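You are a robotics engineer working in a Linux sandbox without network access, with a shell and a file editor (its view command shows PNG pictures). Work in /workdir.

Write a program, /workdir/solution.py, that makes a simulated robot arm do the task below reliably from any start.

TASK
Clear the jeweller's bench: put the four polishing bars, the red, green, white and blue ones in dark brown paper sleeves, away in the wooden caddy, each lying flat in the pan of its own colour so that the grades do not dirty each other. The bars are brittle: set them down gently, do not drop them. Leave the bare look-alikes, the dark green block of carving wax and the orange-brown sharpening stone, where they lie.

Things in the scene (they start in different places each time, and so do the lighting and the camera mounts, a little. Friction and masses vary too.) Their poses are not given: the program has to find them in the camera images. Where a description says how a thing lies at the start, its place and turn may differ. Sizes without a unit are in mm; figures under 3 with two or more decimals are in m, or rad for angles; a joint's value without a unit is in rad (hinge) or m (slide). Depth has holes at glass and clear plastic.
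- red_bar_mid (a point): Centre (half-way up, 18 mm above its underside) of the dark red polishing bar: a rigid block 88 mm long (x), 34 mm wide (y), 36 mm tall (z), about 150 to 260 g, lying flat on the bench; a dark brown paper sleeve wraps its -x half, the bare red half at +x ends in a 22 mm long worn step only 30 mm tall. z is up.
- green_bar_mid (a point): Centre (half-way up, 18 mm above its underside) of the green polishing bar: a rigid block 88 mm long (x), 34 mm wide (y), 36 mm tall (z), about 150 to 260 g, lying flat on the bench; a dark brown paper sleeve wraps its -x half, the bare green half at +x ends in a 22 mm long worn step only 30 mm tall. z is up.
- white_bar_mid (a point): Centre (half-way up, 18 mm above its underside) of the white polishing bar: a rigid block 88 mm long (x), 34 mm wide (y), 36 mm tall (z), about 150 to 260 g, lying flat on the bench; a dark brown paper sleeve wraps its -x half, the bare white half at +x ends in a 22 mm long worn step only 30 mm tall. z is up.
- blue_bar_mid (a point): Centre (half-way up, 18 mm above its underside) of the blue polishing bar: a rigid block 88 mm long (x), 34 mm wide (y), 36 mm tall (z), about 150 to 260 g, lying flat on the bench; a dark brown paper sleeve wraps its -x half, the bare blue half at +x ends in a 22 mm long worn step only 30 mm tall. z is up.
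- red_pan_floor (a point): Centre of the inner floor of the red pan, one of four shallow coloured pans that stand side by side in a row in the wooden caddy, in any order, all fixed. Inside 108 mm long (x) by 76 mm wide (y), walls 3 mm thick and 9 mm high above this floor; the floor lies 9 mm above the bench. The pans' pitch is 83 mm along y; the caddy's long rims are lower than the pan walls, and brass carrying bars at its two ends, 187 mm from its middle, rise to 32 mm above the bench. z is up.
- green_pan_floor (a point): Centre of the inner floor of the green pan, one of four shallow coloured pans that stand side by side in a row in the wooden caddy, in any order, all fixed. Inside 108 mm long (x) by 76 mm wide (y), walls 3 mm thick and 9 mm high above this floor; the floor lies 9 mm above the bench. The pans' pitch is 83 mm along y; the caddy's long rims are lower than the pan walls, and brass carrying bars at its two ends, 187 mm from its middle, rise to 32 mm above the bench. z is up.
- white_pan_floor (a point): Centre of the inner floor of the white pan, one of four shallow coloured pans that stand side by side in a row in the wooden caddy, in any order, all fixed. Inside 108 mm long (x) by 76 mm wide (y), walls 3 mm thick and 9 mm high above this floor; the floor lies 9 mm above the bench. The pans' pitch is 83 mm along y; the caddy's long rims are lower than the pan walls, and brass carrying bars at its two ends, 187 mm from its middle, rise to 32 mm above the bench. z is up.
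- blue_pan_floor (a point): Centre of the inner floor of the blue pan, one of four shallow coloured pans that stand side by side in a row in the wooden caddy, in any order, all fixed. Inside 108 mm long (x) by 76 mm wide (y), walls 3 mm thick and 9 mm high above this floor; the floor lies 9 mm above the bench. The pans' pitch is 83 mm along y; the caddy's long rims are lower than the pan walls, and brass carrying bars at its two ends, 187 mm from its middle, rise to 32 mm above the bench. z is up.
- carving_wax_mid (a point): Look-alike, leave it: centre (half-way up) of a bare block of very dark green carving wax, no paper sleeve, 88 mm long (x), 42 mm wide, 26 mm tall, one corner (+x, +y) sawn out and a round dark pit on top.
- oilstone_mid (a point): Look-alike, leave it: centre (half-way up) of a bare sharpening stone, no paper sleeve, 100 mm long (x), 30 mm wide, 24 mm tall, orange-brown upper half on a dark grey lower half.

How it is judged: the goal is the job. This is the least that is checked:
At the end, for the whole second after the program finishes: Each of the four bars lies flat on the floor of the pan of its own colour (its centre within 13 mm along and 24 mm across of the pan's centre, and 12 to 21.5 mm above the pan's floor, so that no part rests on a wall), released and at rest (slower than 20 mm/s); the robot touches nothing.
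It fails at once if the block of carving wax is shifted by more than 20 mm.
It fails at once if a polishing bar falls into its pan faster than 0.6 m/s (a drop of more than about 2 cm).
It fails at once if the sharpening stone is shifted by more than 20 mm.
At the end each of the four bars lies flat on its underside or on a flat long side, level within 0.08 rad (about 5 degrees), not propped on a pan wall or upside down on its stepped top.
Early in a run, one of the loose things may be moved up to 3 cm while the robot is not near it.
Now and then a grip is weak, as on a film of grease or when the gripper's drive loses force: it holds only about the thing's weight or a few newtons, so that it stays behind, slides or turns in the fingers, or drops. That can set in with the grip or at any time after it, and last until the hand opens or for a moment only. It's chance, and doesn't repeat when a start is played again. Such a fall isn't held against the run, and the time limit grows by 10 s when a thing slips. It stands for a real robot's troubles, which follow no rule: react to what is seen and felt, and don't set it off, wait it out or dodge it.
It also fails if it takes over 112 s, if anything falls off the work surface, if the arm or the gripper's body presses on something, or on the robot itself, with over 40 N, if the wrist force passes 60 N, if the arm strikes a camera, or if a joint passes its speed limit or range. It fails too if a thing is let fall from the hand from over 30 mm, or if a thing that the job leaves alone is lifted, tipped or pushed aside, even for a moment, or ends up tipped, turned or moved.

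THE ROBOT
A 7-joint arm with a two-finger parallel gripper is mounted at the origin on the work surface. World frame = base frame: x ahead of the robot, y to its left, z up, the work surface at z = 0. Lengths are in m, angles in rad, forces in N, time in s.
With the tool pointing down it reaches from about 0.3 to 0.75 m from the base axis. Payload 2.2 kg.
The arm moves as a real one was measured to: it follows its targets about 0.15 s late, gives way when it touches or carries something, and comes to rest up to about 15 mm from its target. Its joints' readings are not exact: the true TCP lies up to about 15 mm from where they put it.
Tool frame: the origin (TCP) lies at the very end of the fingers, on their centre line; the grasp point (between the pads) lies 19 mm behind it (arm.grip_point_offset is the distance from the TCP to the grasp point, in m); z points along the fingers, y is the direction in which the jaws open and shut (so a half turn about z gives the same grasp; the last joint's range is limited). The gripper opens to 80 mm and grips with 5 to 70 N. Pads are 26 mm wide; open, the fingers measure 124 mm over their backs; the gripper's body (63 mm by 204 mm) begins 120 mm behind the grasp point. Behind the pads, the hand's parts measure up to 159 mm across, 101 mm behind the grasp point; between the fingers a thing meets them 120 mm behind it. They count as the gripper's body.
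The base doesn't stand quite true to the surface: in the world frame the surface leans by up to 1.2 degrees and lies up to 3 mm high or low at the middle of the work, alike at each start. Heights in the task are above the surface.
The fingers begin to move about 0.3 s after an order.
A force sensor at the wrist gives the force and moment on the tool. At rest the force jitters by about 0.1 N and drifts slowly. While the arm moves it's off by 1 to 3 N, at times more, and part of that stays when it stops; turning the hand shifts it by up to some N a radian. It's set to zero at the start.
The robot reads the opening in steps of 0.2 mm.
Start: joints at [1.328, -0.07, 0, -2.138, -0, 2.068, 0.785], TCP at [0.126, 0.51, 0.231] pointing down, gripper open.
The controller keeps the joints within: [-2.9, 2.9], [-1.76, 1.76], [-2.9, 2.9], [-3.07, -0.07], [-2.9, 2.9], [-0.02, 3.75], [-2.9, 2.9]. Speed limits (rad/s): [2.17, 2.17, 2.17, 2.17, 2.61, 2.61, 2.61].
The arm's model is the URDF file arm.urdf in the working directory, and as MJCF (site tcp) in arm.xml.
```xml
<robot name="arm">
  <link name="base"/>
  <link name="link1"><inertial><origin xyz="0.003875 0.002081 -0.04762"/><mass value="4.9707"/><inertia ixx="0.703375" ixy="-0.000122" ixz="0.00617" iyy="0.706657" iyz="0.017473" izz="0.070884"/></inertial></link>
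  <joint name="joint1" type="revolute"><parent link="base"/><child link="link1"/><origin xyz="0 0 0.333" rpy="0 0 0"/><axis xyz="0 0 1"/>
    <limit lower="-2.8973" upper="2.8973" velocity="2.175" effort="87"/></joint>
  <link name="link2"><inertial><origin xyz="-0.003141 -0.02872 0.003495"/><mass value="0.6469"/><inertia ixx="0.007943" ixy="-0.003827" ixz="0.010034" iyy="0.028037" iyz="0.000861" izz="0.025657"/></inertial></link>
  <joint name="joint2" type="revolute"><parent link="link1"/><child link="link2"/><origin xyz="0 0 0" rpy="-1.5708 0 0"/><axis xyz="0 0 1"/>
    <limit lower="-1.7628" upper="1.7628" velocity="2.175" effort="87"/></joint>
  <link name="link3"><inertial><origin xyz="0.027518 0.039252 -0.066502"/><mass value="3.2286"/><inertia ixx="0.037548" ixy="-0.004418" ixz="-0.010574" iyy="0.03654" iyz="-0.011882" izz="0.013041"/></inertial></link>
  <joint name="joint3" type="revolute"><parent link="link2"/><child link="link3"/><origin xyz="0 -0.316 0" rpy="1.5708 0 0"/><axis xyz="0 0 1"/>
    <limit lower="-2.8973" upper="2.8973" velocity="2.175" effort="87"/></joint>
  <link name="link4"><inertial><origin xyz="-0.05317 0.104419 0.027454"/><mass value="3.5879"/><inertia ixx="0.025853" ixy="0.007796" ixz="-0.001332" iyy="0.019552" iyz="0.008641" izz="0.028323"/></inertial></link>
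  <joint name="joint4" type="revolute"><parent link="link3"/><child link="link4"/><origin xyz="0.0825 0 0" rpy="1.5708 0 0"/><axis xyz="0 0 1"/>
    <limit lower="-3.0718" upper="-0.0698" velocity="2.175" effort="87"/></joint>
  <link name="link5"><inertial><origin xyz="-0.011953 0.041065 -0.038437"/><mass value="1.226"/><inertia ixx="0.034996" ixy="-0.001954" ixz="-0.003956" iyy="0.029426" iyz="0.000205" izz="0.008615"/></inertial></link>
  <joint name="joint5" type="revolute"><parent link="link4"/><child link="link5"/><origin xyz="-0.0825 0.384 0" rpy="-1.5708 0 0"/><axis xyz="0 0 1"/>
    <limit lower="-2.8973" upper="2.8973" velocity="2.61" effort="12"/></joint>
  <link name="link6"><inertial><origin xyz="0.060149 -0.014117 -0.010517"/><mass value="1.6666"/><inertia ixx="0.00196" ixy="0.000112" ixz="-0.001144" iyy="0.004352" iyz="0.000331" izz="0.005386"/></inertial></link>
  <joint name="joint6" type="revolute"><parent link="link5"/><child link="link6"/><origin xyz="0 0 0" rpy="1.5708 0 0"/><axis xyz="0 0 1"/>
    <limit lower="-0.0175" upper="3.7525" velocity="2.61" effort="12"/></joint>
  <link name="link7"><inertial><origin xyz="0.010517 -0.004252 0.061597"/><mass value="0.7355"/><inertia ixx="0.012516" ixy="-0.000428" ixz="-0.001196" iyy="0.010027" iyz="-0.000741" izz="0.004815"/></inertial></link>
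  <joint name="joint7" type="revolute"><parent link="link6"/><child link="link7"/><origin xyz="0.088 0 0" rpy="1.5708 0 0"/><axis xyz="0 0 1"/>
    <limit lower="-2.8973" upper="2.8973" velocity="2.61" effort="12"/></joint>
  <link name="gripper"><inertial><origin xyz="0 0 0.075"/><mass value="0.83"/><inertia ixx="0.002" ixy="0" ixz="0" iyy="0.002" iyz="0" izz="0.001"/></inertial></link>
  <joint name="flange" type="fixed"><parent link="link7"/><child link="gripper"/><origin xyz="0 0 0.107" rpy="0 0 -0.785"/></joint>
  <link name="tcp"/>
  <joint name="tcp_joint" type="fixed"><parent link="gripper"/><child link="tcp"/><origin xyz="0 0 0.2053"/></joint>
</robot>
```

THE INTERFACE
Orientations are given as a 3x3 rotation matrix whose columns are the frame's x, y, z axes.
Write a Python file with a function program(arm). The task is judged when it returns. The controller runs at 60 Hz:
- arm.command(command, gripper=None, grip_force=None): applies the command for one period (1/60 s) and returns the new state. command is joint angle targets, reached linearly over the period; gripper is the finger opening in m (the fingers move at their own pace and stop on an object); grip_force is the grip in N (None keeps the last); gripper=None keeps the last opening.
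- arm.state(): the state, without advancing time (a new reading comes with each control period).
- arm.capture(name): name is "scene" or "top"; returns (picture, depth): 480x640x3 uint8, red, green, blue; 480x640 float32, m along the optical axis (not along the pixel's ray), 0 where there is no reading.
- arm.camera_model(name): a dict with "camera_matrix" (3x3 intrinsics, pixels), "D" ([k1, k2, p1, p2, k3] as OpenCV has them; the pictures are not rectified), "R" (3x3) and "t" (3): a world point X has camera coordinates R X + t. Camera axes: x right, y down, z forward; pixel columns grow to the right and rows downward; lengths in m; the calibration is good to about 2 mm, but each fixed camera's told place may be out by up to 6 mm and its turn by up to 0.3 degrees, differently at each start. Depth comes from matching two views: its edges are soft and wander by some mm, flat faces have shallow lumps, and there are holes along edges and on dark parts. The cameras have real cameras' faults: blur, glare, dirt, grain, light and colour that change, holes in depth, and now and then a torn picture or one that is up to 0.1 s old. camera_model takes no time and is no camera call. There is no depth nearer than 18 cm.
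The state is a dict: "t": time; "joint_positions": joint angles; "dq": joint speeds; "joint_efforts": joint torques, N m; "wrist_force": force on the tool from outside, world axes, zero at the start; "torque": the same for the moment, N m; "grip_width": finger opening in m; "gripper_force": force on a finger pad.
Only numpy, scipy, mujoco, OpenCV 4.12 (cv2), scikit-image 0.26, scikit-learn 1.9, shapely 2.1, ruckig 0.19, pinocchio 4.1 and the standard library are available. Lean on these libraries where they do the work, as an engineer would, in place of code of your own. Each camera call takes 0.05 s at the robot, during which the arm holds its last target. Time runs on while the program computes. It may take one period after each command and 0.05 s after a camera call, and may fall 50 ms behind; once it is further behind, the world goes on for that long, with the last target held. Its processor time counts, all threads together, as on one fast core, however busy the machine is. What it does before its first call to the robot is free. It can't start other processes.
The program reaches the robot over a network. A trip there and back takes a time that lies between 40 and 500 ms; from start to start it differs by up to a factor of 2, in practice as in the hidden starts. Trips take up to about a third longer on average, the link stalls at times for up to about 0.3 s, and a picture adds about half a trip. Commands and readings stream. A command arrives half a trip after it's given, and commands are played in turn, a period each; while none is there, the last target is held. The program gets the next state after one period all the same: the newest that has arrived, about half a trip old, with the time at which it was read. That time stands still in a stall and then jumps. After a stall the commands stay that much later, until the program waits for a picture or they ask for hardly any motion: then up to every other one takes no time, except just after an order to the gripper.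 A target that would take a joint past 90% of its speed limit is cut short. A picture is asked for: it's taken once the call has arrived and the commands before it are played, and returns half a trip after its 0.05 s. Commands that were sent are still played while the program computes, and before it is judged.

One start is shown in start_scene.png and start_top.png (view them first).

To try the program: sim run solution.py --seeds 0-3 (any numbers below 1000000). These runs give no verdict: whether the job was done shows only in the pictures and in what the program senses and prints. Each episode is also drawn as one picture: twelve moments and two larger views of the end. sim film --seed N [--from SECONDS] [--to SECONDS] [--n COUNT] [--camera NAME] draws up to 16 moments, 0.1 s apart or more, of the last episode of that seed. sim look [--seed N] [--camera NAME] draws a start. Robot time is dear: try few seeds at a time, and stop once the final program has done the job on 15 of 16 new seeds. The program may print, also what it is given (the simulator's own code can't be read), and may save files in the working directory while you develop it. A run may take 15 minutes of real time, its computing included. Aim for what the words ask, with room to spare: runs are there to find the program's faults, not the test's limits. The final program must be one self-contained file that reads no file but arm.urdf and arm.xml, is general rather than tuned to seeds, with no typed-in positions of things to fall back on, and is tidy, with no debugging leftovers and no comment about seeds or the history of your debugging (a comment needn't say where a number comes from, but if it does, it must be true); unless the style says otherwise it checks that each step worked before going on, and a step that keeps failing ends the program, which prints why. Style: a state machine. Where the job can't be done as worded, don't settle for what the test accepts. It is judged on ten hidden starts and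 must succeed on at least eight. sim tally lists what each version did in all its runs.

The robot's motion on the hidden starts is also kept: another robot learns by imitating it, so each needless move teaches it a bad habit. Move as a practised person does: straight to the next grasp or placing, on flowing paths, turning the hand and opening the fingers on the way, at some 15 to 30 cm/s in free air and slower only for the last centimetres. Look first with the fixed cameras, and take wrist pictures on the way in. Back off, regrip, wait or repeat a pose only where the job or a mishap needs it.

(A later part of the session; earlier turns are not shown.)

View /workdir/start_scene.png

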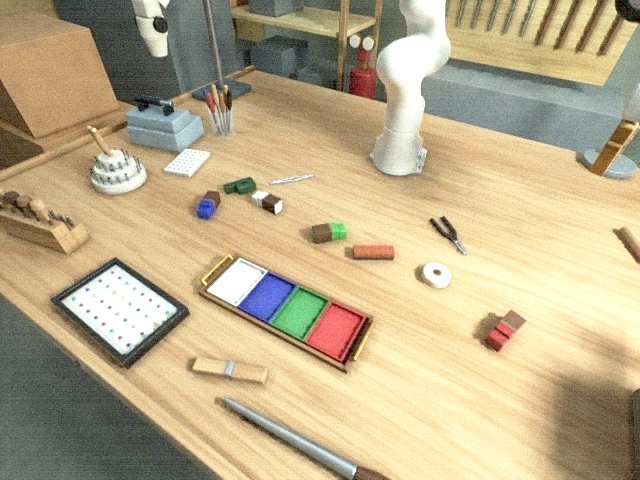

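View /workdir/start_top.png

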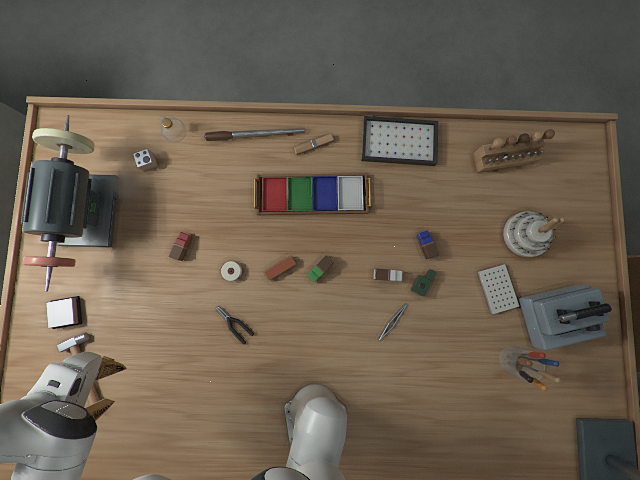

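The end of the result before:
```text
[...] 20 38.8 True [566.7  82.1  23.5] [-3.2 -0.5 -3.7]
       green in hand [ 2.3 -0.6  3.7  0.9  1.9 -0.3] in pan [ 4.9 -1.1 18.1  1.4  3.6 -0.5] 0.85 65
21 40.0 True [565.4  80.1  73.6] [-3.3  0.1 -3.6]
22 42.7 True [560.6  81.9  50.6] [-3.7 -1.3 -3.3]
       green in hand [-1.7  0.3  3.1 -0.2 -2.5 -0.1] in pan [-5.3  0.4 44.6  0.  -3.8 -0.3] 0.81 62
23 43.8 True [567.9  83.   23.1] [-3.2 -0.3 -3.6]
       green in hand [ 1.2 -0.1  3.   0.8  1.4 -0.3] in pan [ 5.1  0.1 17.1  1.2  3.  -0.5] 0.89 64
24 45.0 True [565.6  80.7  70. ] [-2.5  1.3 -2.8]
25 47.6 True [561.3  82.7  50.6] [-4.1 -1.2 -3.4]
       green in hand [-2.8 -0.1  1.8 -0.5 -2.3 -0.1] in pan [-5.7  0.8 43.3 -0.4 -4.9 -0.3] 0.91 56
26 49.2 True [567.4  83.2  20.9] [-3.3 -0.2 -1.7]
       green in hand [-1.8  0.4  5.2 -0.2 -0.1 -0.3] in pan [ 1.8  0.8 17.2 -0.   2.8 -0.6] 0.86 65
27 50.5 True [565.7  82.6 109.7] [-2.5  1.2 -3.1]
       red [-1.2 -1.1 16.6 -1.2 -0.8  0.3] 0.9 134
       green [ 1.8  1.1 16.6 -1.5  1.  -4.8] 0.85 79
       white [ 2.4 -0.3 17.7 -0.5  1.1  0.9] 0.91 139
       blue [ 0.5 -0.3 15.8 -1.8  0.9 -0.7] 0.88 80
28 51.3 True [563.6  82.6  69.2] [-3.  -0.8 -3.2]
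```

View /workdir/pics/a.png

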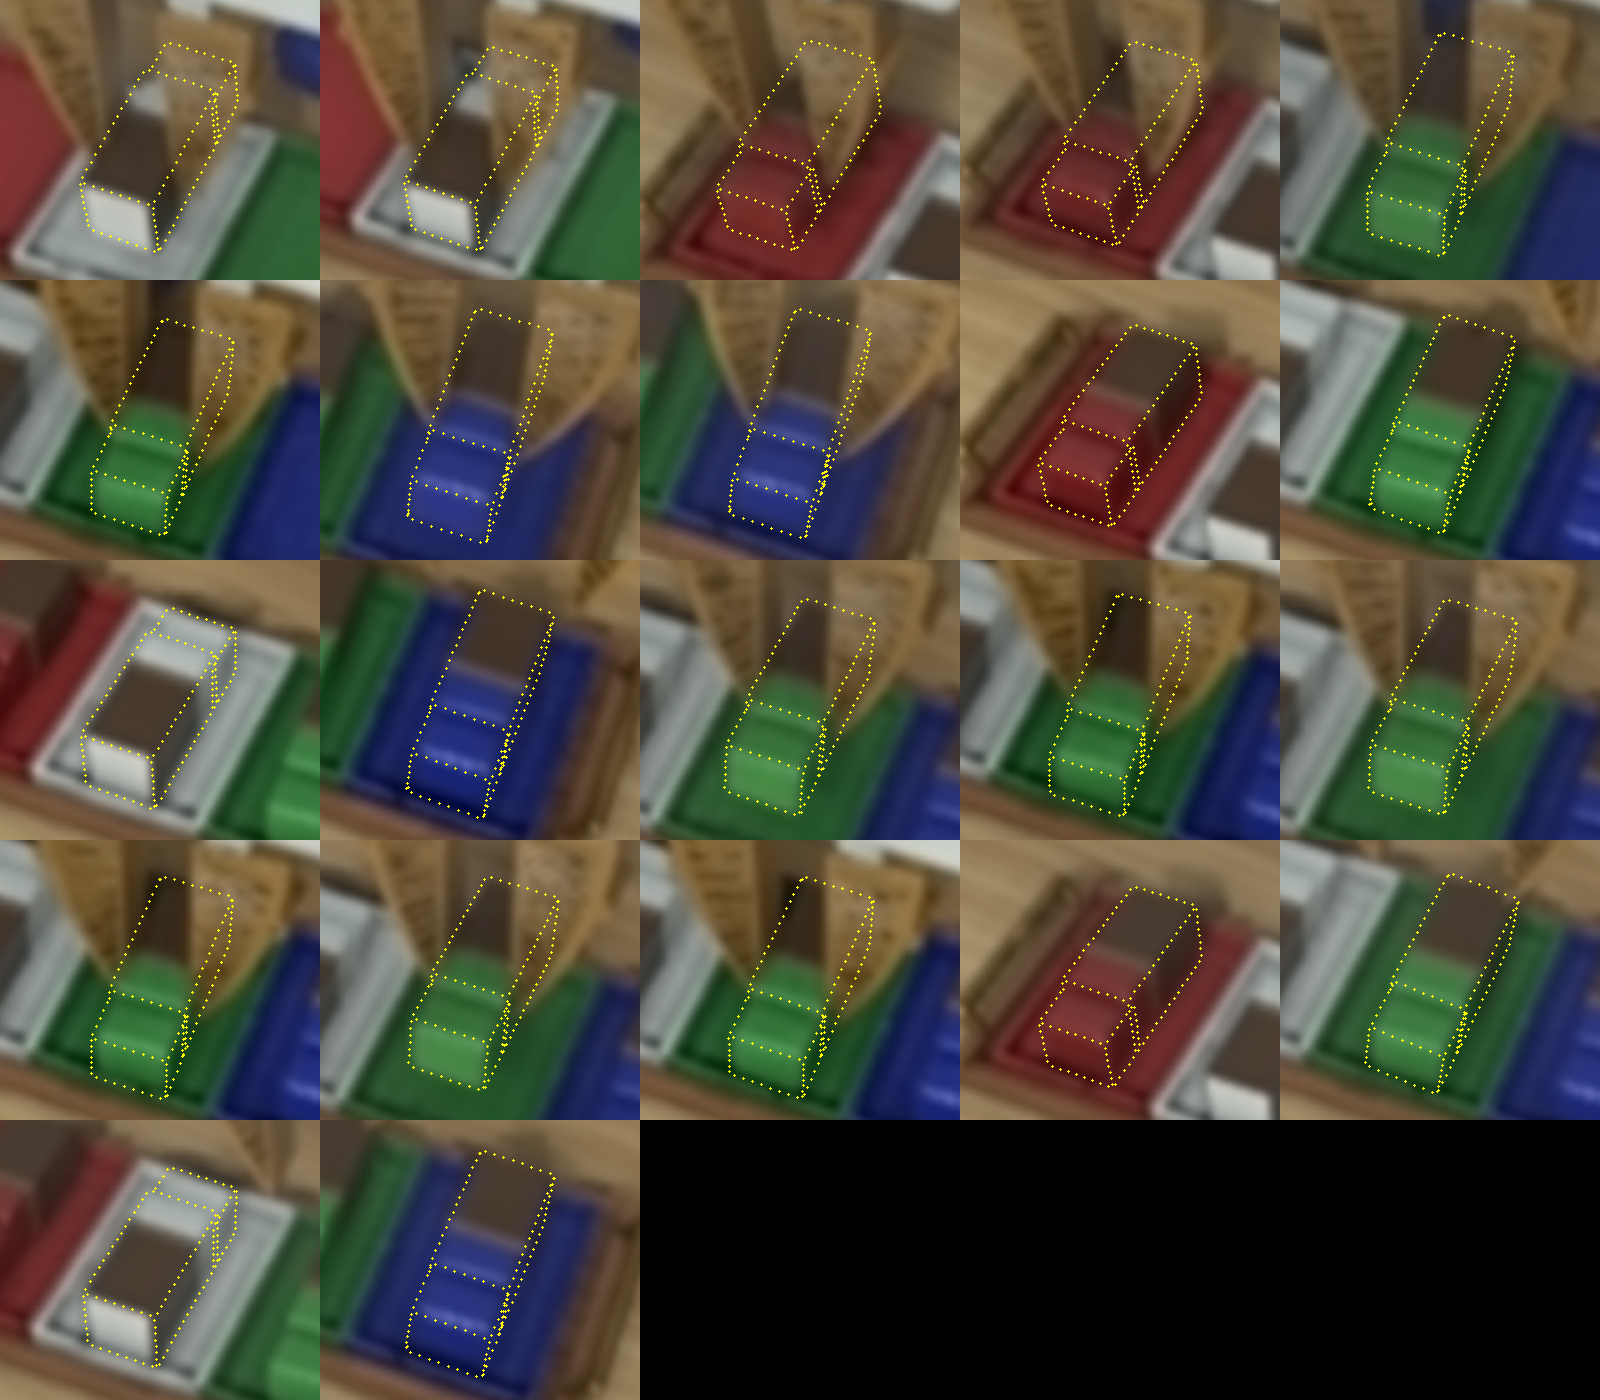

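```bash
cd /workdir; cat > t5.py <<'E'
from t4 import *
M=mujoco.MjModel.from_xml_path('arm.xml')
class Fake:
    def __init__(s,d): s.d=d
    def state(s): return dict(t=0,joint_positions=np.array([1.328,-.07,0,-2.138,0,2.068,.785]),wrist_force=np.zeros(3),grip_width=.08,gripper_force=0)
    def camera_model(s,n): return s.d[n+'_model']
    def capture(s,n): return s.d[n][0]
xs=np.arange(-.012,.0121,.001); R={c:[] for c in COLOURS}
for fn in sorted(glob.glob('data/g*.pkl')):
    a=Fake(pickle.load(open(fn,'rb'))); j=Job(a,M); j.survey(); v=j.look()
    for c in COLOURS:
        P=transform(j.bars[c],lattice(xs,[-.008,0,.008],[.018]).reshape(-1,3,3)); pr=v.sample(v.lab,P)[0].mean(1)
        R[c].append(xs[np.linalg.norm(gaussian_filter1d(pr,1.3,axis=0,order=1),axis=1).argmax()]*1000)
for c in R: print(c,np.array(R[c]))
L=pickle.load(open('data/salv.pkl','rb')); a=Fake(pickle.load(open('data/g17666226.pkl','rb'))); j=Job(a,M); c=j.cameras['scene']; c.level(L['caps'][0][1][1]); T=[]
for k in (2,3,5,6,8,11,12,15):
    n,sh,s,*_=L['caps'][k]; v=View(c,*sh); H=HANDS[round(s['grip_width']/.002)]; g=fk(s['joint_positions']); f=fit_shape(v,H,g,HAND_SPREAD,HAND_STARTS)
    print(k,(f.pose-g)[:3,3]*1000,round(f.support,2),f.count,s['dq']*1000); T.append(draw(v,H,f.pose,(110,110),4,g[:3,3]+[0,0,.07]))
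grid(T,4)
E
python t5.py
```

View /workdir/pics/a.png

```text
red [ 5.  5. -2. -3. -3. -3. -3.  4.  0.  4.  3.  3.]
green [ 3.  4.  3.  1.  1.  1.  1.  3.  1. -1. -1.  1.]
white [2. 3. 4. 2. 4. 2. 2. 2. 3. 2. 3. 2.]
blue [3. 4. 5. 4. 5. 5. 4. 6. 5. 5. 4. 4.]
2 [-1.5 -5.7 -0.1] 0.71 157 [-0.4 11.8  6.4 16.6 -3.6 -0.3 -0.7]
3 [-3.7  1.3 -3.5] 0.81 170 [-1.3 13.4 -0.5 17.7  0.8  5.9 -2. ]
5 [-1.5  5.7 -3.3] 0.87 170 [ 1.9 11.5  3.3 -1.2  7.9 21.8 21.4]
6 [-2.2  4.8 -2.3] 0.83 173 [ -2.3  -4.2 -13.9   2.2   1.3  11.    4.1]
8 [3.6 2.6 2.5] 0.78 45 [ 1.3 18.9 -3.4  0.1  0.3 38.3 31.6]
11 [-2.1 -0.4 -1.9] 0.82 169 [ 2.4 -2.1  1.5  3.   0.1 25.1  6.2]
12 [-1.1  2.6 -2.4] 0.85 164 [-1.5  0.2 -0.9 -2.1 -1.4 -9.1 -2.8]
15 [-2.9 -2.1 -2.7] 0.89 159 [ 4.4  2.9 -0.2 18.8 -1.7  3.9 -5.1]
```

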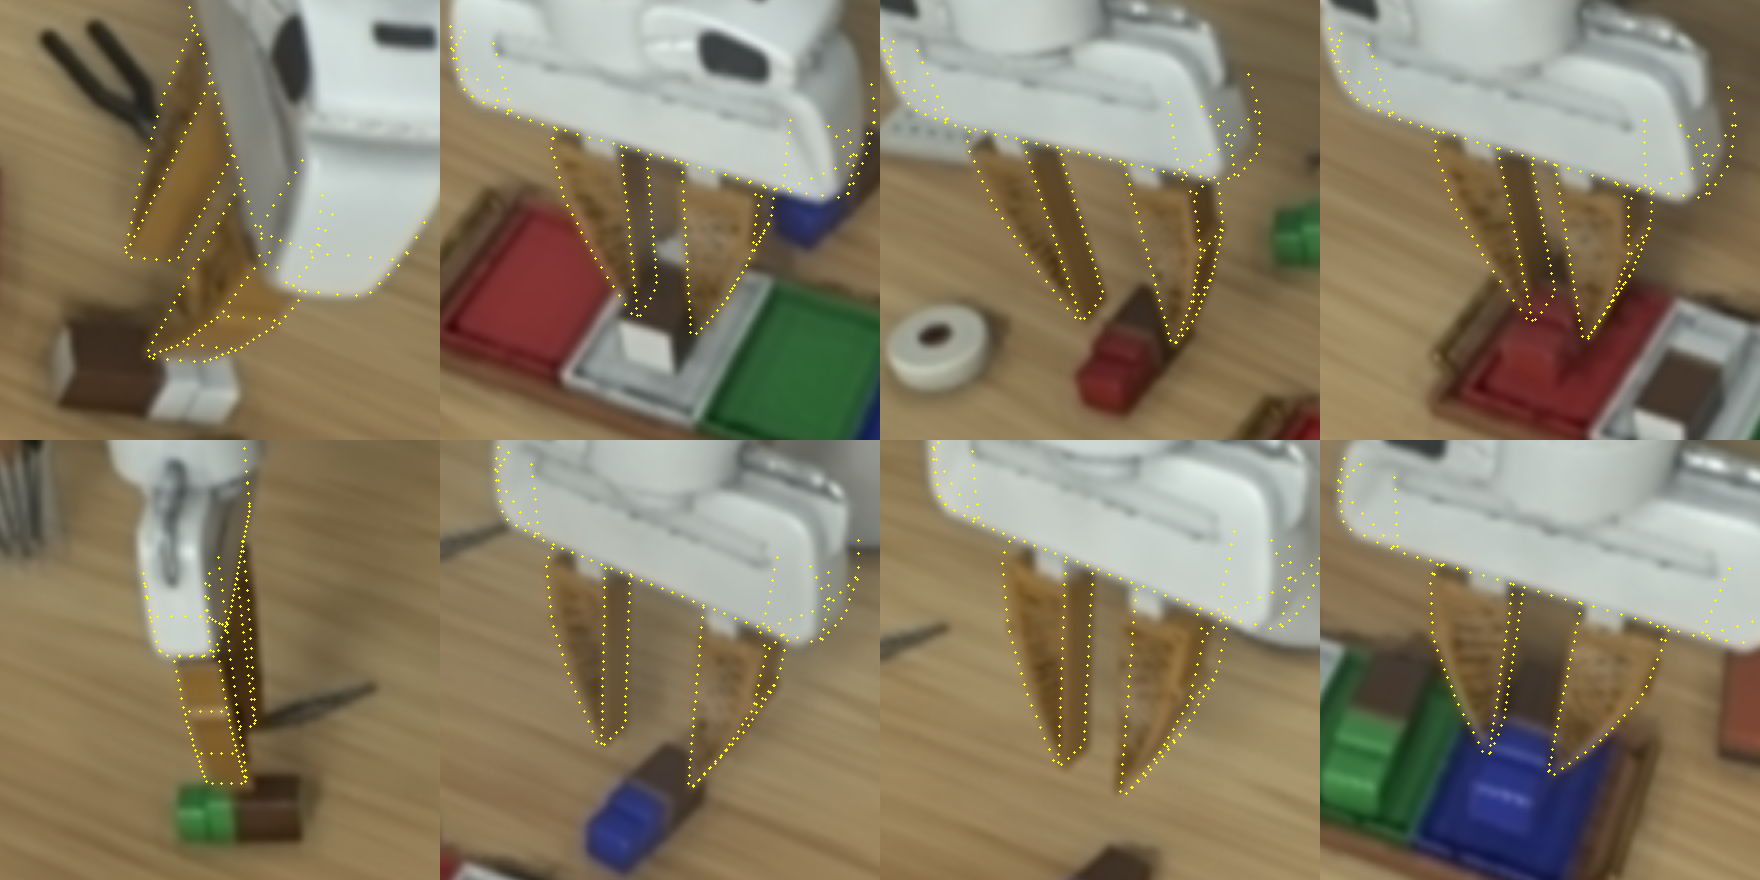

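```bash
cd /workdir; python - <<'E'
b=open('src/b_vision.py').read()
b=b.replace('''    support: float      # share of the samples in view that the picture confirms
    count: int          # number of samples in view
''','''    support: float = 0.0    # share of the face samples in view that the depth confirms
    count: int = 0          # number of those samples
    misfit: float = 1.0     # how ill faces and edges agree with the picture, 0 to 1
''').replace("return Fit(guess, 0.0, 0)","return Fit(guess)").replace("self.support > 0.55","self.support > 0.5")
b=b.replace('''    confirmed = abs(excess[excess > -0.02]) < 0.006
    return Fit(pose, confirmed.sum() / max(len(confirmed), 1), len(confirmed))''','''    confirmed = (abs(excess) < 0.004 + 0.002 / facing)[excess > -0.02]
    misfit = np.average(np.minimum(abs(error) / 0.004, 1) ** 2, weights=weight + 1e-6)
    return Fit(pose, confirmed.sum() / max(len(confirmed), 1), len(confirmed), misfit)''')
b=b.replace("self.lab","self.tones").replace("view.lab","view.tones")
open('src/b_vision.py','w').write(b)

c=open('src/c_motion.py').read()
c=c.replace('''    def go(self, goal''','''    def ahead(self, seconds):
        """Where the motion will be so much later."""
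        if not 0 < self.time_left < np.inf:
            return self.position
        return np.array(self.next.trajectory.at_time(self.next.time + seconds)[0])

    def go(self, goal''').replace("list(6 * np.asarray","list(7 * np.asarray")
c=c.replace("[1.4, 0.8]","[1.5, 0.8]")
c=c.replace('''    def wrist_allows(self, position, yaw):
        return abs(np.pi / 4 + np.arctan2(position[1], position[0]) - yaw) < WRIST_RANGE

''','')
c=c.replace('''class Mover:''','''def wrist_allows(position, yaw):
    return abs(np.pi / 4 + np.arctan2(position[1], position[0]) - yaw) < WRIST_RANGE


def allowed_tilt(position, pitch):
    """As much of the hand's pitch as leaves the wrist within the arm's reach."""
    most = np.clip((0.76 - np.hypot(*position[:2])) / 0.31, 0, 0.45)
    return np.clip(pitch, -most, most)


class Mover:''')
c=c.replace('''            task = np.vstack([self._jacobian(pose[:3, 3]), np.eye(7)[2]])
            joints = joints + np.linalg.solve(task, np.r_[self._error(goal, pose), -joints[2]])
        target = joints + self._feedforward(joints) + np.linalg.solve(task, np.r_[self.trim, 0])
''','''            task = np.vstack([self._jacobian(pose[:3, 3]), ELBOW_WEIGHT * np.eye(7)[2]])
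            inverse = np.linalg.solve(task.T @ task + 1e-4 * np.eye(7), task.T)
            joints = joints + inverse @ np.r_[self._error(goal, pose), -ELBOW_WEIGHT * joints[2]]
        target = joints + self._feedforward(joints) + inverse[:, :6] @ self.trim
''').replace("WRIST_RANGE = 2.7\n","WRIST_RANGE = 2.72\nELBOW_WEIGHT = 0.1          # how firmly joint 3 is kept at zero\n")
i=c.index("class HandEye")
c=c[:i]+'''class HandEye:
    """Where the camera sees the hand less where the joint readings put it, across the bench."""

    KERNEL = ConstantKernel(0.012 ** 2) * RBF(0.9) + ConstantKernel(0.0015 ** 2) * RBF(0.08)

    def __init__(self):
        self.places, self.offsets, self.variances = [], [], []
        self.field = None

    def add(self, place, offset, doubt):
        self.places.append(place[:2])
        self.offsets.append(offset)
        self.variances.append(doubt ** 2)
        self.field = GaussianProcessRegressor(self.KERNEL, alpha=np.array(self.variances),
                                              optimizer=None).fit(self.places, self.offsets)

    def offset(self, place):
        return self.field.predict([place[:2]])[0] if self.places else np.zeros(3)


'''
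open('src/c_motion.py','w').write(c)
E
cat > src/d_job.py <<'E'
# --------------------------------------------------------------------------------------- job

TIP_HEIGHT = 0.012          # fingertips above a gripped bar's underside
BALANCE_POINT = -0.0014     # along a bar, which is lighter at its worn end
LOOK_GAP = 0.024            # fingertips above a bar for the picture on the way in
HOVER_GAP = 0.027           # carried bar above the pan's floor for the picture on the way in
TRAVEL_GAP = 0.024          # lowest point of hand or load above the tallest bar
OPENING = 0.062
GRIP_FORCE = 40.0
MAX_TRIES = 5

HAND_STARTS = np.array([make_pose(shift) for shift in lattice(*[np.arange(-4, 5) * 0.006] * 3)
                        if np.linalg.norm(shift) < 0.028])
SLIPS = lattice(np.arange(-3, 4) * 0.006, np.arange(-4, 2) * 0.005, np.arange(-7, 8) * 0.14)
SLIP_STARTS = np.array([make_pose([x, 0, z], pitch=pitch) for x, z, pitch in SLIPS])

# The doubt in a guessed pose: three shifts and three turns.
HAND_SPREAD = [0.015, 0.015, 0.015, 0.005, 0.005, 0.005]
FLAT_SPREAD = [0.010, 0.010, 0.002, 0.005, 0.005, 0.3]
FREE_SPREAD = [0.010, 0.010, 0.010, 0.02, 0.15, 0.3]
HELD_SPREAD = [0.0015, 0.0015, 0.0015, 0.004, 0.004, 0.01]
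SLIP_SPREAD = [0.010, 0.003, 0.010, 0.01, 0.15, 0.02]


class Dropped(Exception):
    """The fingers have closed on nothing."""


@dataclass
class Grasp:
    pose: np.ndarray    # of the hand
    opening: float
    room: float         # least gap between the open fingers and anything else


def plan_grasp(bar, obstacles):
    """The grasp near the bar's balance point that leaves the open fingers the most room."""
    middle, pitch = transform(bar, np.array([BALANCE_POINT, 0, 0])), pitch_of(bar)
    frame = make_pose(middle, yaw_of(bar), allowed_tilt(middle, pitch) * (abs(pitch) > 0.07))
    points = to_local(frame, obstacles)
    points = points[(abs(points[:, :2]) < [0.055, 0.075]).all(1)]
    strays = 4
    x, y, z = np.vstack([points[::1 + len(points) // 400], np.ones((strays + 1, 3))]).T
    options = lattice([0, -0.005, 0.005, -0.012, 0.012, -0.024, 0.024],
                      [0, -0.002, 0.002, -0.004, 0.004],
                      [OPENING, 0.056, 0.051, 0.047, 0.043], [0, 0.005])
    along, aside, opening, rise = options.T[:, :, None]
    tip = TIP_HEIGHT + rise - BAR_HALF[2]
    thickness = np.interp(z - tip + 0.005, *FINGER_PROFILE.T)
    gaps = np.maximum(abs(y - aside) - opening / 2 - thickness, abs(x - along) - PAD_WIDTH / 2)
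    outer = np.partition(np.maximum(gaps, 3 * (tip - z)), strays, axis=1)[:, [strays]]
    room = np.minimum(outer - 0.002, (opening - BAR_WIDTH) / 2 - abs(aside))
    comfort = np.minimum(room, 0.009) + 0.1 * room
    best = (comfort - 0.25 * abs(along) - 0.05 * abs(aside) - 0.4 * rise).argmax()
    shift = [along[best, 0], aside[best, 0], tip[best, 0]]
    return Grasp(frame @ make_pose(shift), opening[best, 0], room[best, 0])


def extent(bar):
    """How far a bar in this pose reaches from its middle along each axis."""
    return abs(bar[:3, :3]) @ BAR_HALF


def top_of(bar):
    return bar[2, 3] + extent(bar)[2]


def fit_bar(view, guess, hand=None):
    on_bench = guess[2, 3] < BAR_HALF[2] + 0.003 and guess[2, 2] > 0.995
    if on_bench:
        guess = make_pose([*guess[:2, 3], BAR_HALF[2]], yaw_of(guess))
    return fit_shape(view, BAR, guess, FLAT_SPREAD if on_bench else FREE_SPREAD, hand=hand)


class Job:
    """The state machine: each state is a method that returns the next state."""

    def __init__(self, arm, model):
        self.robot = Robot(arm, model)
        self.cameras = {name: Camera(arm.camera_model(name)) for name in ("scene", "top")}
        self.hand_eye = HandEye()
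        self.bars, self.pans, self.clutter = {}, {}, np.zeros((0, 3))
        self.fallen = set()         # colours of the bars that may have rolled over
        self.colour = None          # the bar being worked on
        self.grasp = None
        self.held = None            # that bar's pose in the hand
        self.setbacks = Counter()

    def run(self):
        state = self.survey
        while state is not None:
            try:
                state = state()
            except Dropped:
                self.fallen.add(self.colour)
                state = self.retry("the bar slipped out of the fingers", self.search)

    def say(self, text):
        print(f"{self.robot.state['t']:5.1f} s  {self.colour or 'bench'}: {text}")

    def retry(self, reason, state, otherwise=None):
        """Go to state after a setback; to otherwise, if given, when it is not the first."""
        self.setbacks[self.colour, reason] += 1
        count = self.setbacks[self.colour, reason]
        if count >= MAX_TRIES:
            raise Failure(f"{reason}, {count} times")
        self.say(reason)
        return otherwise if otherwise and count > 1 else state

    # Seeing.

    def look(self, name="scene"):
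        return View(self.cameras[name], *self.robot.capture(name))

    def hand(self):
        """The hand's shape, and its pose as the scene camera would see it."""
        pose = self.robot.hand()
        pose[:3, 3] += self.hand_eye.offset(pose[:3, 3])
        return HANDS[np.clip(round(self.robot.width / 0.002), 0, len(HANDS) - 1)], pose

    def measure_hand(self, view):
        shape, guess = self.hand()
        fit = fit_shape(view, shape, guess, HAND_SPREAD, HAND_STARTS)
        surprise = np.linalg.norm(fit.pose[:3, 3] - guess[:3, 3])
        if not fit.good or surprise > (0.018 if self.hand_eye.places else 0.035):
            return False
        told = self.robot.hand()[:3, 3]
        self.hand_eye.add(told, fit.pose[:3, 3] - told, 0.015 / np.sqrt(fit.count))
        return True

    def measure_held(self, view):
        """Update the bar's pose in the hand: as gripped, unless it has plainly slid or turned."""
        hand = self.hand()
        fit = fit_shape(view, BAR, hand[1] @ self.held, HELD_SPREAD, hand=hand)
        upright = make_pose(self.held[:3, 3], yaw_of(self.held), pitch_of(self.held))
        roll = np.linalg.inv(upright) @ self.held
        starts = np.linalg.inv(roll) @ SLIP_STARTS @ roll
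        loose = fit_shape(view, BAR, hand[1] @ self.held, SLIP_SPREAD, starts, hand)
        change = np.linalg.inv(fit.pose) @ loose.pose
        moved = np.linalg.norm(change[:3, 3]) > 0.006 or change[0, 0] < np.cos(0.14)
        if loose.good and (not fit.good or moved and loose.support >= fit.support):
            fit = loose
            self.say("the bar has shifted in the fingers")
        if fit.good:
            self.held = np.linalg.inv(hand[1]) @ fit.pose
        return fit.good

    def spot_bars(self, views, cloud, colours, hand=None, count=12):
        """Find bars afresh and note their poses; returns the colours found."""
        found = []
        for colour, guess in name_bars(views, find_blocks(cloud, count), colours).items():
            rolls = np.arange(4 if colour in self.fallen else 1) * np.pi / 2
            for view in views:
                fits = [fit_bar(view, guess @ make_pose(0, roll=roll), hand) for roll in rolls]
                fit = min(fits, key=lambda fit: fit.misfit + 0.01 * (fit.pose[2, 2] < -0.5))
                if fit.good:
                    self.bars[colour] = fit.pose
                    found.append(colour)
                    break
        return found

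    def without_bars(self, view, cloud):
        """What stands on the bench, less the bars and the smear of depth around and behind them."""
        cloud = cloud[cloud[:, 2] > 0.010]
        for bar in self.bars.values():
            points = to_local(bar, cloud)
            own = (abs(points) < BAR_HALF + 0.013).all(1)
            near = (abs(points) < 0.1).all(1)
            own[near] |= BAR.hides(points[near], to_local(bar, view.camera.eye), 0.008)
            cloud = cloud[~own]
        return cloud

    def plan(self, colour, fresh=()):
        others = [transform(bar, BAR.edge_points) for c, bar in self.bars.items() if c != colour]
        return plan_grasp(self.bars[colour], np.vstack([self.clutter, *others, *fresh]))

    def in_pan(self, colour):
        """The bar's pose in its pan's frame, and how far it overhangs the walls (< 0: not)."""
        bar = np.linalg.inv(self.pans[colour]) @ self.bars[colour]
        return bar, max(abs(bar[:2, 3]) + extent(bar)[:2] - [PAN_LENGTH / 2, PAN_WIDTH / 2])

    def is_home(self, colour):
        """A bar well inside the walls must be on the floor; near a wall it must also look so."""
        bar, overhang = self.in_pan(colour)
        lift, slope = bar[2, 3] - BAR_HALF[2], abs(pitch_of(bar))
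        if overhang < -0.004:
            return lift < 0.007
        return overhang < 0.002 and lift < 0.002 and slope < 0.06

    # Moving.

    def wait(self, done, timeout=10.0):
        """Keep moving until done() holds, and watch over a bar in the hand meanwhile."""
        def finished():
            if self.held is not None and self.robot.width < BAR_WIDTH - 0.007:
                raise Dropped
            return done()
        return self.robot.run_until(finished, timeout)

    def sweep_to(self, pose):
        """Start the hand across to a pose seen by the camera; returns that pose's height."""
        position = pose[:3, 3] - self.hand_eye.offset(pose[:3, 3])
        self.robot.sweep_to(position, yaw_near(pose, self.robot.sweep.position[2]), pitch_of(pose))
        return position[2]

    def glide_to(self, pose, hanging=0.0):
        """Up, across and down to a pose in one flowing path, with a load hanging below the tips."""
        robot = self.robot
        tallest = max([top_of(bar) for colour, bar in self.bars.items()
                       if self.held is None or colour != self.colour] + [BAR_HEIGHT])
        clear = tallest + hanging - self.hand_eye.offset(robot.sweep.position)[2]
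        travel = max(clear + TRAVEL_GAP, pose[2, 3] - self.hand_eye.offset(pose[:3, 3])[2])
        if robot.height < travel:
            robot.lift_to(travel)
            self.wait(lambda: robot.lift.ahead(0.15)[0] > clear)
        height = self.sweep_to(pose)
        if robot.height > travel:
            robot.tick()
            robot.lift_to(travel, (robot.height - travel) / max(robot.sweep.time_left - 0.4, 0.7))
        self.wait(lambda: robot.sweep.time_left < 0.5)
        robot.lift_to(height)
        self.wait(lambda: robot.time_left < 0.04)

    def rise(self, height):
        offset = self.hand_eye.offset(self.robot.sweep.position)[2]
        self.robot.lift_to(max(height - offset, self.robot.height))
        self.wait(lambda: self.robot.time_left == 0)

    def facing(self, pose, *yaws):
        """The pose or its half turn: the one in the wrist's range that is nearer to the yaws."""
        def cost(option):
            yaw = yaw_near(option, self.robot.sweep.position[2])
            return (sum(abs(yaw - other) for other in yaws)
                    + 100 * (not wrist_allows(option[:3, 3], yaw)))
        return min([pose, pose @ make_pose(0, np.pi)], key=cost)

    def placing(self, gap):
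        """The hand's pose that holds the bar over its pan, its lowest point gap above the floor."""
        pan = self.pans[self.colour]
        along = self.held[:3, 0] * np.sign(self.held[0, 0])
        turn = make_pose(0, yaw_of(pan) - np.arctan2(along[1], along[0]),
                         allowed_tilt(pan[:3, 3], np.arcsin(along[2])))
        bar = turn @ self.held
        turn[:3, 3] = pan[:3, 3] + [0, 0, extent(bar)[2] + gap] - bar[:3, 3]
        return turn

    # States.

    def survey(self):
        """Level and align the cameras, and find the pans, the bars and everything else."""
        views = []
        for name, camera in self.cameras.items():
            picture, depth = self.robot.capture(name)
            camera.level(depth)
            views.append(View(camera, picture, depth))
        scene, top = views
        caddy, caddy_from_top = find_caddy(scene), find_caddy(top)
        if caddy is None or caddy_from_top is None:
            return self.retry("the caddy was not found", self.survey)
        top.camera.pose = make_pose(caddy[:3, 3] - caddy_from_top[:3, 3]) @ top.camera.pose
        found = self.spot_bars(views, np.vstack([view.cloud(0.06) for view in views]), COLOURS)
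        if len(found) < len(COLOURS):
            missing = ", ".join(colour for colour in COLOURS if colour not in found)
            return self.retry(f"bars not found ({missing})", self.survey)
        middles = np.array([bar[:3, 3] for bar in self.bars.values()])
        from_top = np.array([fit_bar(top, bar).pose[:3, 3] for bar in self.bars.values()])
        weights = np.ones(len(middles))
        for _ in range(4):
            match = planar_match(from_top, middles, weights)
            weights = 1 / (0.002 ** 2 + ((transform(match, from_top) - middles) ** 2).sum(1))
        top.camera.pose = match @ top.camera.pose
        caddy, misfit = fit_caddy(views, caddy)
        if misfit > 0.005:
            return self.retry("the pans were not seen clearly", self.survey)
        self.pans = name_pans(views, caddy)
        self.clutter = self.without_bars(top, top.cloud(0.06))
        return self.choose

    def choose(self):
        """Take next the bar that begins the shortest round, if it has room and its pan is free."""
        todo = [colour for colour in COLOURS if not self.is_home(colour)]
        if not todo:
            return self.inspect
        grasps = {colour: self.plan(colour) for colour in todo}

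        def cost(order):
            stops = [self.robot.sweep.position[:2]]
            for colour in order:
                stops += [self.bars[colour][:2, 3], self.pans[colour][:2, 3]]
            taken = any(np.linalg.norm(self.bars[other][:2, 3] - stops[2]) < PAN_WIDTH
                        for other in order[1:])
            return (np.linalg.norm(np.diff(stops, axis=0), axis=1).sum() + 10 * taken
                    + (grasps[order[0]].room < 0.003))

        self.colour = min(itertools.permutations(todo), key=cost)[0]
        self.grasp = grasps[self.colour]
        return self.approach

    def approach(self):
        """Bring the open fingers over the bar."""
        pan_yaw = yaw_of(self.pans[self.colour])
        pose = self.facing(self.grasp.pose, self.robot.sweep.position[2], pan_yaw, pan_yaw).copy()
        height = top_of(self.bars[self.colour]) + LOOK_GAP + 0.012 * (not self.hand_eye.places)
        pose[:3, 3] += pose[:3, 2] * (height - pose[2, 3]) / pose[2, 2]
        self.robot.opening = self.grasp.opening
        self.glide_to(pose)
        self.wait(lambda: abs(self.robot.width - self.robot.opening) < 0.002, 1.5)
        return self.align

    def align(self):
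        """Measure the fingers and the bar, which may have been moved, in one picture."""
        view = self.look()
        if not self.measure_hand(view):
            reason = "the fingers were not seen clearly"
            if not self.hand_eye.places or not self.setbacks[self.colour, reason]:
                return self.retry(reason, self.align)
        hand, bar = self.hand(), self.bars[self.colour]
        cloud = view.cloud(hand[1][2, 3] - 0.012, around=bar[:3, 3])
        if not self.spot_bars([view], cloud, [self.colour], hand, count=4):
            fit = fit_bar(view, bar, hand)
            if not fit.good or fit.support < 0.75:
                return self.retry("the bar is not where it was", self.align, self.search)
            self.bars[self.colour] = fit.pose
        moved = np.linalg.norm(self.bars[self.colour][:3, 3] - bar[:3, 3])
        if moved > 0.008:
            self.say(f"the bar has moved by {moved * 1000:.0f} mm")
        self.grasp = self.plan(self.colour, [self.without_bars(view, cloud)])
        return self.grip

    def grip(self):
        """Go down around the bar and close the fingers on it."""
        robot = self.robot
        robot.opening = self.grasp.opening
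        pose = self.facing(self.grasp.pose, robot.sweep.position[2])
        height = self.sweep_to(pose)
        self.wait(lambda: robot.sweep.time_left < 0.35 and robot.width < robot.opening + 0.004, 4.0)
        calm = robot.push

        def blocked():
            return robot.push > calm + 7

        robot.lift_to(height, 0.15, 0.6)
        self.wait(lambda: robot.lift.time_left < 0.35 or blocked())
        if not blocked():
            robot.opening, robot.grip_force = 0.0, GRIP_FORCE
            self.wait(lambda: robot.time_left == 0 or blocked())
        if blocked():
            return self.retry("the fingers met something on the way down", self.search)
        self.wait(lambda: robot.width < BAR_WIDTH + 0.012, 1.0)
        robot.touching = True
        firm = self.wait(lambda: robot.state["gripper_force"] > 0.6 * GRIP_FORCE, 0.6)
        robot.touching = False
        if abs(robot.width - BAR_WIDTH) > 0.006:
            return self.retry("the fingers did not close on the bar", self.search)
        if not firm:
            return self.retry("the grip is weak", self.regrip)
        held = np.linalg.inv(self.hand()[1]) @ self.bars[self.colour]
        squared = make_pose(0, -half_turns(yaw_of(held))) @ held
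        squared[:3, 3] = held[:3, 3] * [1, 0, 1]
        self.held, robot.load = squared, BAR_WEIGHT
        return self.carry

    def regrip(self):
        """Open the fingers where they are, to close them again."""
        self.robot.opening = self.grasp.opening
        self.wait(lambda: self.robot.width > BAR_WIDTH + 0.006, 1.5)
        return self.grip

    def carry(self):
        """Take the bar to just above its pan."""
        self.glide_to(self.placing(HOVER_GAP), extent(self.held)[2] - self.held[2, 3])
        return self.aim

    def aim(self):
        """Measure how the bar really sits in the fingers, over the pan."""
        view = self.look()
        self.measure_hand(view)
        if not self.measure_held(view):
            self.wait(lambda: False, 0.1)
            return self.retry("the bar was not seen clearly in the fingers", self.aim, self.lower)
        return self.lower

    def lower(self):
        """Set the bar down until the pan's floor takes its weight."""
        robot = self.robot
        pose = self.placing(0)
        floor = self.sweep_to(pose)
        self.wait(lambda: robot.sweep.time_left < 0.35)
        calm = robot.push

        def landed():
            return robot.push > calm + 3.5

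        robot.lift_to(floor - 0.016, 0.08, 0.5)
        self.wait(lambda: robot.height < floor + 0.013 or landed())
        robot.lift_to(floor - 0.016, 0.035, 0.5)
        self.wait(lambda: robot.height < floor + 0.002 or landed())
        robot.touching = True
        self.wait(lambda: robot.lift.time_left == 0 or landed())
        touched = self.wait(landed, 0.5)
        height = robot.hand()[2, 3]
        robot.lift_to(height - 0.002, 0.035, 0.5)
        level = abs(pitch_of(pose @ self.held)) < 0.1
        return self.release if touched and level and height < floor + 0.005 else self.seat

    def seat(self):
        """The bar landed high or on one end: look, then press it flat or lift it off the wall."""
        robot = self.robot
        self.wait(lambda: robot.time_left == 0)
        view = self.look()
        self.measure_hand(view)
        self.measure_held(view)
        self.bars[self.colour] = self.hand()[1] @ self.held
        bar, overhang = self.in_pan(self.colour)
        above = bar[2, 3] - BAR_HALF[2]
        if overhang < 0 or abs(bar[0, 3]) < 0.005 and abs(bar[1, 3]) < 0.012:
            start = robot.hand()[2, 3]
            robot.lift_to(start - above - 0.015, 0.03, 0.5)
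            self.wait(lambda: robot.lift.time_left == 0 or robot.push > 12
                      or robot.hand()[2, 3] < start - above)
            if robot.hand()[2, 3] < start - above + 0.008:
                robot.lift_to(robot.hand()[2, 3] - 0.002, 0.035, 0.5)
                return self.release
        robot.touching = False
        self.rise(self.placing(HOVER_GAP)[2, 3])
        return self.retry("the bar did not come down on the pan's floor", self.aim)

    def release(self):
        """Let go, and see where the bar lies while the fingers start to open."""
        robot = self.robot
        held, self.held = self.held, None
        robot.opening, robot.load = OPENING, 0.0
        self.wait(lambda: False, 0.1)
        view = self.look()
        self.measure_hand(view)
        hand = self.hand()
        bar = hand[1] @ held
        roll = np.round(np.arctan2(bar[2, 1], bar[2, 2]) / (np.pi / 2)) * np.pi / 2
        flat = make_pose([*bar[:2, 3], PAN_FLOOR + BAR_HALF[2]], yaw_of(bar), roll=roll)
        fit = fit_shape(view, BAR, flat, HELD_SPREAD, hand=hand)
        self.bars[self.colour] = fit.pose if fit.good else flat
        if not self.wait(lambda: robot.width > BAR_WIDTH + 0.004, 2.0):
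            raise Failure("the fingers do not open")
        robot.touching = False
        if not self.is_home(self.colour):
            return self.retry("the bar does not lie flat in its pan", self.search)
        self.say("set down")
        return self.choose

    def search(self):
        """After a mishap: open, rise clear and find the bars again."""
        robot = self.robot
        self.held, robot.load, robot.touching = None, 0.0, False
        robot.opening = max(robot.width, self.grasp.opening)
        robot.stop()
        if robot.width > BAR_WIDTH - 0.007:
            self.wait(lambda: robot.width > robot.opening - 0.004, 1.5)
        self.rise(0.09)
        self.wait(lambda: robot.width > robot.opening - 0.004, 1.5)
        views, hand = [self.look(name) for name in self.cameras], self.hand()
        cloud = np.vstack([view.cloud(hand[1][2, 3] - 0.01) for view in views])
        if self.colour in self.spot_bars(views, cloud, COLOURS, hand):
            return self.choose
        return self.retry("the bar is out of sight", self.step_aside)

    def step_aside(self):
        """Swing the arm towards the other side of the bench, out of the cameras' way."""
        self.rise(0.13)
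        x, y, yaw, _ = self.robot.sweep.position
        swing = -0.45 if y > 0 else 0.45
        self.robot.sweep_to(transform(make_pose(0, swing), np.array([x, y, 0])), yaw + swing, 0)
        self.wait(lambda: self.robot.time_left == 0)
        return self.search

    def inspect(self):
        """Lift the hand clear and confirm that each bar lies in its pan."""
        self.rise(0.11)
        view, hand = self.look(), self.hand()
        for colour in COLOURS:
            self.colour = colour
            fit = fit_bar(view, self.bars[colour], hand)
            if fit.good:
                self.bars[colour] = fit.pose
            elif fit.count > 20:
                return self.retry("the bar is not where it was put", self.inspect, self.search)
            if not self.is_home(colour):
                return self.retry("the bar does not lie flat in its pan", self.inspect, self.choose)
        for colour in COLOURS:
            self.colour = colour
            bar, overhang = self.in_pan(colour)
            if bar[2, 2] < -0.5:
                raise Failure("the bar seems to lie upside down since its fall")
            along, across, up = bar[:3, 3] * 1000
            self.say(f"in its pan: {along:+.1f} mm along, {across:+.1f} across, {up:.1f} up, "
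                     f"{-overhang * 1000:.1f} clear of the walls")
        return None


def program(arm):
    job = Job(arm, mujoco.MjModel.from_xml_path("arm.xml"))
    try:
        job.run()
    except Failure as failure:
        job.robot.stop()
        job.say(f"giving up: {failure}")
E
python - <<'E'
a=open('/workdir/src/a_head.py').read()
a=a.replace('''def pitch_of(pose):''','''def yaw_near(pose, yaw):
    """The pose's yaw, within half a turn of the given one."""
    return yaw + (yaw_of(pose) - yaw + np.pi) % (2 * np.pi) - np.pi


def pitch_of(pose):''')
open('/workdir/src/a_head.py','w').write(a)
z=open('/workdir/src/z_dev.py').read()
z=z.replace("lower release","lower seat regrip release").replace("r.support,r.count))","r.support,r.count,r.misfit))")
z=z[:z.index("        job.look('top')")]+'''        n=f"data/r{int(time.time()*1000)%100000000}"; os.mkdir(n); caps=_LOG.pop('caps'); pickle.dump(_LOG,open(n+'/log.pkl','wb')); print(n)
        for i in range(0,len(caps),20): pickle.dump(caps[i:i+20],open(f'{n}/caps{i:03}.pkl','wb'))
'''
open('/workdir/src/z_dev.py','w').write(z)
E
rm data/r19607588.pkl; sh build.sh; python t3.py | grep choose | cut -c1-150
cat > t6.py <<'E'
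from t4 import *
M=mujoco.MjModel.from_xml_path('arm.xml')
class Fake:
    def __init__(s,d): s.d=d
    def state(s): return dict(t=0,joint_positions=np.array([1.328,-.07,0,-2.138,0,2.068,.785]),wrist_force=np.zeros(3),grip_width=.08,gripper_force=0)
    def camera_model(s,n): return s.d[n+'_model']
    def capture(s,n): return s.d[n][0]
for fn in sorted(glob.glob('data/g*.pkl')):
    a=Fake(pickle.load(open(fn,'rb'))); j=Job(a,M); j.survey(); v=j.look(); t=j.look('top')
    for c in COLOURS:
        F=[[fit_bar(w,j.bars[c]@make_pose(0,roll=r*np.pi/2)) for r in range(4)] for w in (v,t)]
        m=np.array([[f.misfit for f in r] for r in F])*100
        old=j.bars[c].copy(); ok=j.spot_bars([v],v.cloud(.05,around=old[:3,3]+.02),[c],count=4)
        print(c,m[0],m[1],m.argmin(1),m.sum(0).argmin(),ok,(j.bars[c]-old)[:3,3]*1000)
E
python t6.py
```

```text
choose blue [(62, 14.0), (62, 14.0), (62, 14.0), (62, 14.0)] [808.7   14.36   1.88] 3.25 [0.57 0.5  0.1  0.48 0.02 0.47 1.06]
choose red [(62, 14.0), (62, 14.0), (62, 14.0), (62, 14.0)] [715.48  10.92   1.88] 3.63 [0.46 0.62 0.1  0.76 0.04 0.4  0.16]
choose white [(62, 14.0), (62, 14.0), (62, 14.0), (62, 14.0)] [659.7   13.38   1.56] 3.35 [0.5  0.49 0.1  0.33 0.04 0.43 0.99]
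choose red [(62, 14.0), (62, 14.0), (62, 14.0), (62, 14.0)] [606.18  11.35   1.58] 3.37 [0.58 0.4  0.1  0.52 0.02 0.48 1.18]
choose white [(62, 14.0), (62, 14.0), (62, 14.0), (62, 14.0)] [588.35   9.84   1.29] 3.38 [0.44 0.67 0.1  0.82 0.02 0.4  0.33]
choose blue [(62, 14.0), (62, 14.0), (62, 14.0), (62, 14.0)] [878.96  10.04   1.27] 3.33 [0.5  0.49 0.1  0.33 0.04 0.43 0.85]
choose white [(62, 14.0), (62, 14.0), (62, 14.0), (62, 14.0)] [815.23  10.54   1.25] 3.32 [0.54 0.45 0.09 0.41 0.03 0.46 0.26]
choose white [(62, 14.0), (62, 14.0), (62, 14.0), (62, 14.0)] [1049.73   12.86    2.56] 3.08 [0.56 0.41 0.1  0.51 0.02 0.48 1.16]
choose white [(62, 14.0), (62, 14.0), (62, 14.0), (62, 14.0)] [889.21  12.16   1.48] 3.27 [0.43 0.67 0.09 0.84 0.05 0.41 0.45]
choose blue [(62, 11.7), (62, 14.0), (62, 14.0), (62, 14.0)] [2715.54   12.39    1.06] 3.3 [0.46 0.53 0.1  0.46 0.02 0.44 0.84]
choose blue [(62, 14.0), (62, 14.0), (62, 14.0), (62, 14.0)] [2180.76    7.76    0.96] 3.53 [0.37 0.54 0.1  0.65 0.01 0.38 1.22]
choose red [(62, 14.0), (62, 14.0), (62, 14.0), (62, 14.0)] [2525.13   10.99    1.18] 3.6 [0.36 0.46 0.1  0.42 0.02 0.46 1.22]
red [10.1 15.1 11.5 11.5] [22.2 20.3 22.9 22. ] [0 1] 0 ['red'] [-0.  0. -0.]
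green [12.8 12.1 11.6 13. ] [10.9 14.  13.8 13.7] [2 0] 0 ['green'] [-0. -0. -0.]
white [17.3 17.4 15.4 16.7] [23.  22.5 22.  26.8] [2 2] 2 ['white'] [-0.2 -0.2  0. ]
blue [11.1 11.3 13.3 13.5] [19.  20.6 20.2 18.7] [0 3] 0 ['blue'] [-0.1 -0.  -0. ]
red [12.5 19.7 16.5 17.7] [16.5 20.  16.4 19.7] [0 2] 0 ['red'] [-0.   0.  -0.1]
green [16.9 24.  24.7 25. ] [25.5 26.7 27.3 25.2] [0 3] 0 ['green'] [ 0.3  0.4 -0.2]
white [18.5 16.2 16.5 18.2] [17.7 16.  16.6 21.7] [1 1] 1 ['white'] [ 0. -0.  0.]
blue [13.5 19.2 18.7 18.5] [20.8 27.3 23.7 22.7] [0 0] 0 ['blue'] [-0.   0.1 -0. ]
red [15.4 17.4 18.4 16. ] [18.5 17.6 18.1 18.1] [0 1] 0 ['red'] [-0.   0.1  0. ]
green [16.9 17.5 19.7 18.9] [21.4 25.1 26.  28.9] [0 0] 0 ['green'] [-0.1  0.  -0. ]
white [13.9 18.4 16.8 14.9] [16.5 17.1 19.  18. ] [0 0] 0 ['white'] [-0.  0. -0.]
blue [13.8 15.9 15.5 15.6] [18.3 26.2 19.9 21.1] [0 0] 0 ['blue'] [-0.2  0.  -0. ]
red [14.1 12.1 13.8 13.6] [18.  14.5 19.5 17.6] [1 1] 1 ['red'] [-0.  0.  0.]
green [15.7 17.2 19.5 16.9] [25.7 32.3 30.  31.4] [0 0] 0 ['green'] [-0.2 -0.1 -0.1]
white [10.1 13.5 13.8 12.4] [26.2 30.9 30.2 31.4] [0 0] 0 ['white'] [-0.1 -0.  -0. ]
blue [12.7 18.3 14.1 13.6] [17.8 15.8 15.3 15.3] [0 3] 3 ['blue'] [-0.1 -0.  -0. ]
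red [14.3 14.4 14.7 17.7] [17.9 16.  16.9 15. ] [0 3] 1 ['red'] [-0.  0.  0.]
green [13.3 15.4 15.5 17.7] [16.2 17.5 19.1 17.2] [0 0] 0 ['green'] [-0.2  0.  -0. ]
white [15.6 19.  19.8 20.2] [15.8 11.7 12.4 13.9] [0 1] 1 ['white'] [ 0.  -0.2  0.1]
blue [ 9.6 16.5 11.7 11. ] [17.5 17.5 17.9 18.4] [0 0] 0 ['blue'] [-0.  0. -0.]
red [11.1 17.8 15.3 13.7] [20.  24.8 22.8 25.8] [0 0] 0 ['red'] [-0.1 -0.2 -0. ]
green [16.5 18.6 17.7 21. ] [25.4 28.7 26.  24. ] [0 3] 0 ['green'] [-0.2 -0.1 -0.1]
white [14.7 17.8 19.8 18.1] [21.2 28.4 26.  26. ] [0 0] 0 ['white'] [-0.1  0.1 -0.1]
blue [10.6 15.8 12.2 10.9] [24.6 27.4 28.4 28.6] [0 0] 0 ['blue'] [-0. -0. -0.]
red [12.  14.3 14.3 15.8] [23.5 17.5 19.4 20.8] [0 1] 1 ['red'] [ 0.1 -0.   0. ]
green [ 9.4 16.9 13.8 13.6] [16.8 18.4 18.6 17.3] [0 0] 0 ['green'] [-0.1 -0.  -0. ]
white [12.5 15.2 11.7 12.4] [18.4 21.8 20.1 16.2] [2 3] 3 ['white'] [-0. -0. -0.]
blue [12.2 11.7 13.4 11.5] [17.1 15.4 16.3 15.9] [3 1] 1 ['blue'] [-0.2 -0.3 -0.3]
red [12.  16.  15.5 16.1] [20.7 21.7 20.1 19.7] [0 3] 0 ['red'] [ 0.  0. -0.]
green [13.8 17.  17.2 18.6] [21.1 23.3 23.9 21.8] [0 0] 0 ['green'] [-0.  -0.1 -0. ]
white [15.8 17.6 19.  17.5] [17.5 18.8 18.  18.3] [0 0] 0 ['white'] [ 0.  -0.  -0.1]
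blue [11.9 12.5 12.7 11.7] [23.  29.7 27.6 31.1] [3 0] 0 ['blue'] [-0.1  0.  -0. ]
red [14.2 18.3 17.4 17.3] [19.4 21.9 22.4 21.7] [0 0] 0 ['red'] [ 0.  -0.1 -0.1]
green [13.5 20.5 15.5 15.1] [21.5 15.6 18.9 18.1] [0 1] 3 ['green'] [ 0. -0. -0.]
white [ 8.  15.1 11.9 11.6] [16.4 20.2 20.2 20.9] [0 0] 0 ['white'] [ 0. -0. -0.]
blue [14.8 16.9 15.5 19.6] [17.4 20.2 20.1 20.8] [0 0] 0 ['blue'] [-0.  -0.1 -0. ]
red [12.6 20.3 13.4 13.3] [18.3 20.1 19.1 17.1] [0 3] 3 ['red'] [-0.   0.1 -0. ]
green [18.8 23.1 22.7 25.5] [19.5 18.4 16.  16.8] [0 2] 0 ['green'] [-0.  0. -0.]
white [18.7 16.8 19.4 17.5] [18.5 18.8 18.8 20.4] [1 0] 1 ['white'] [ 0.   0.  -0.1]
blue [10.  14.4 17.4 17.6] [19.1 20.9 21.1 19.8] [0 0] 0 ['blue'] [-0.1  0.1  0. ]
red [10.6 13.8 15.  18.4] [21.4 28.  25.9 25.6] [0 0] 0 ['red'] [-0.  -0.  -0.1]
green [17.3 17.6 20.9 19.6] [22.6 20.1 23.2 23.3] [0 1] 1 ['green'] [-0.5  0.1 -0.1]
white [16.4 18.1 18.2 13.5] [23.1 24.  23.9 21.2] [3 3] 3 ['white'] [-0.  -0.1 -0. ]
blue [10.4 11.  12.8 10.7] [22.  24.7 24.3 23.2] [0 0] 0 ['blue'] [-0. -0. -0.]
red [11.6 14.1 14.8 15.9] [20.4 20.9 20.8 21.2] [0 0] 0 [] [0. 0. 0.]
green [15.6 22.6 24.2 23.7] [21.4 22.  23.4 25.7] [0 0] 0 ['green'] [-0.  -0.  -0.1]
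white [16.5 18.8 19.1 17.4] [20.3 26.8 26.4 20.9] [0 0] 0 ['white'] [-0.  0. -0.]
blue [11.1 12.  12.2 12. ] [18.  20.5 20.5 20.4] [0 0] 0 ['blue'] [-0.2 -0.3 -0.2]
```

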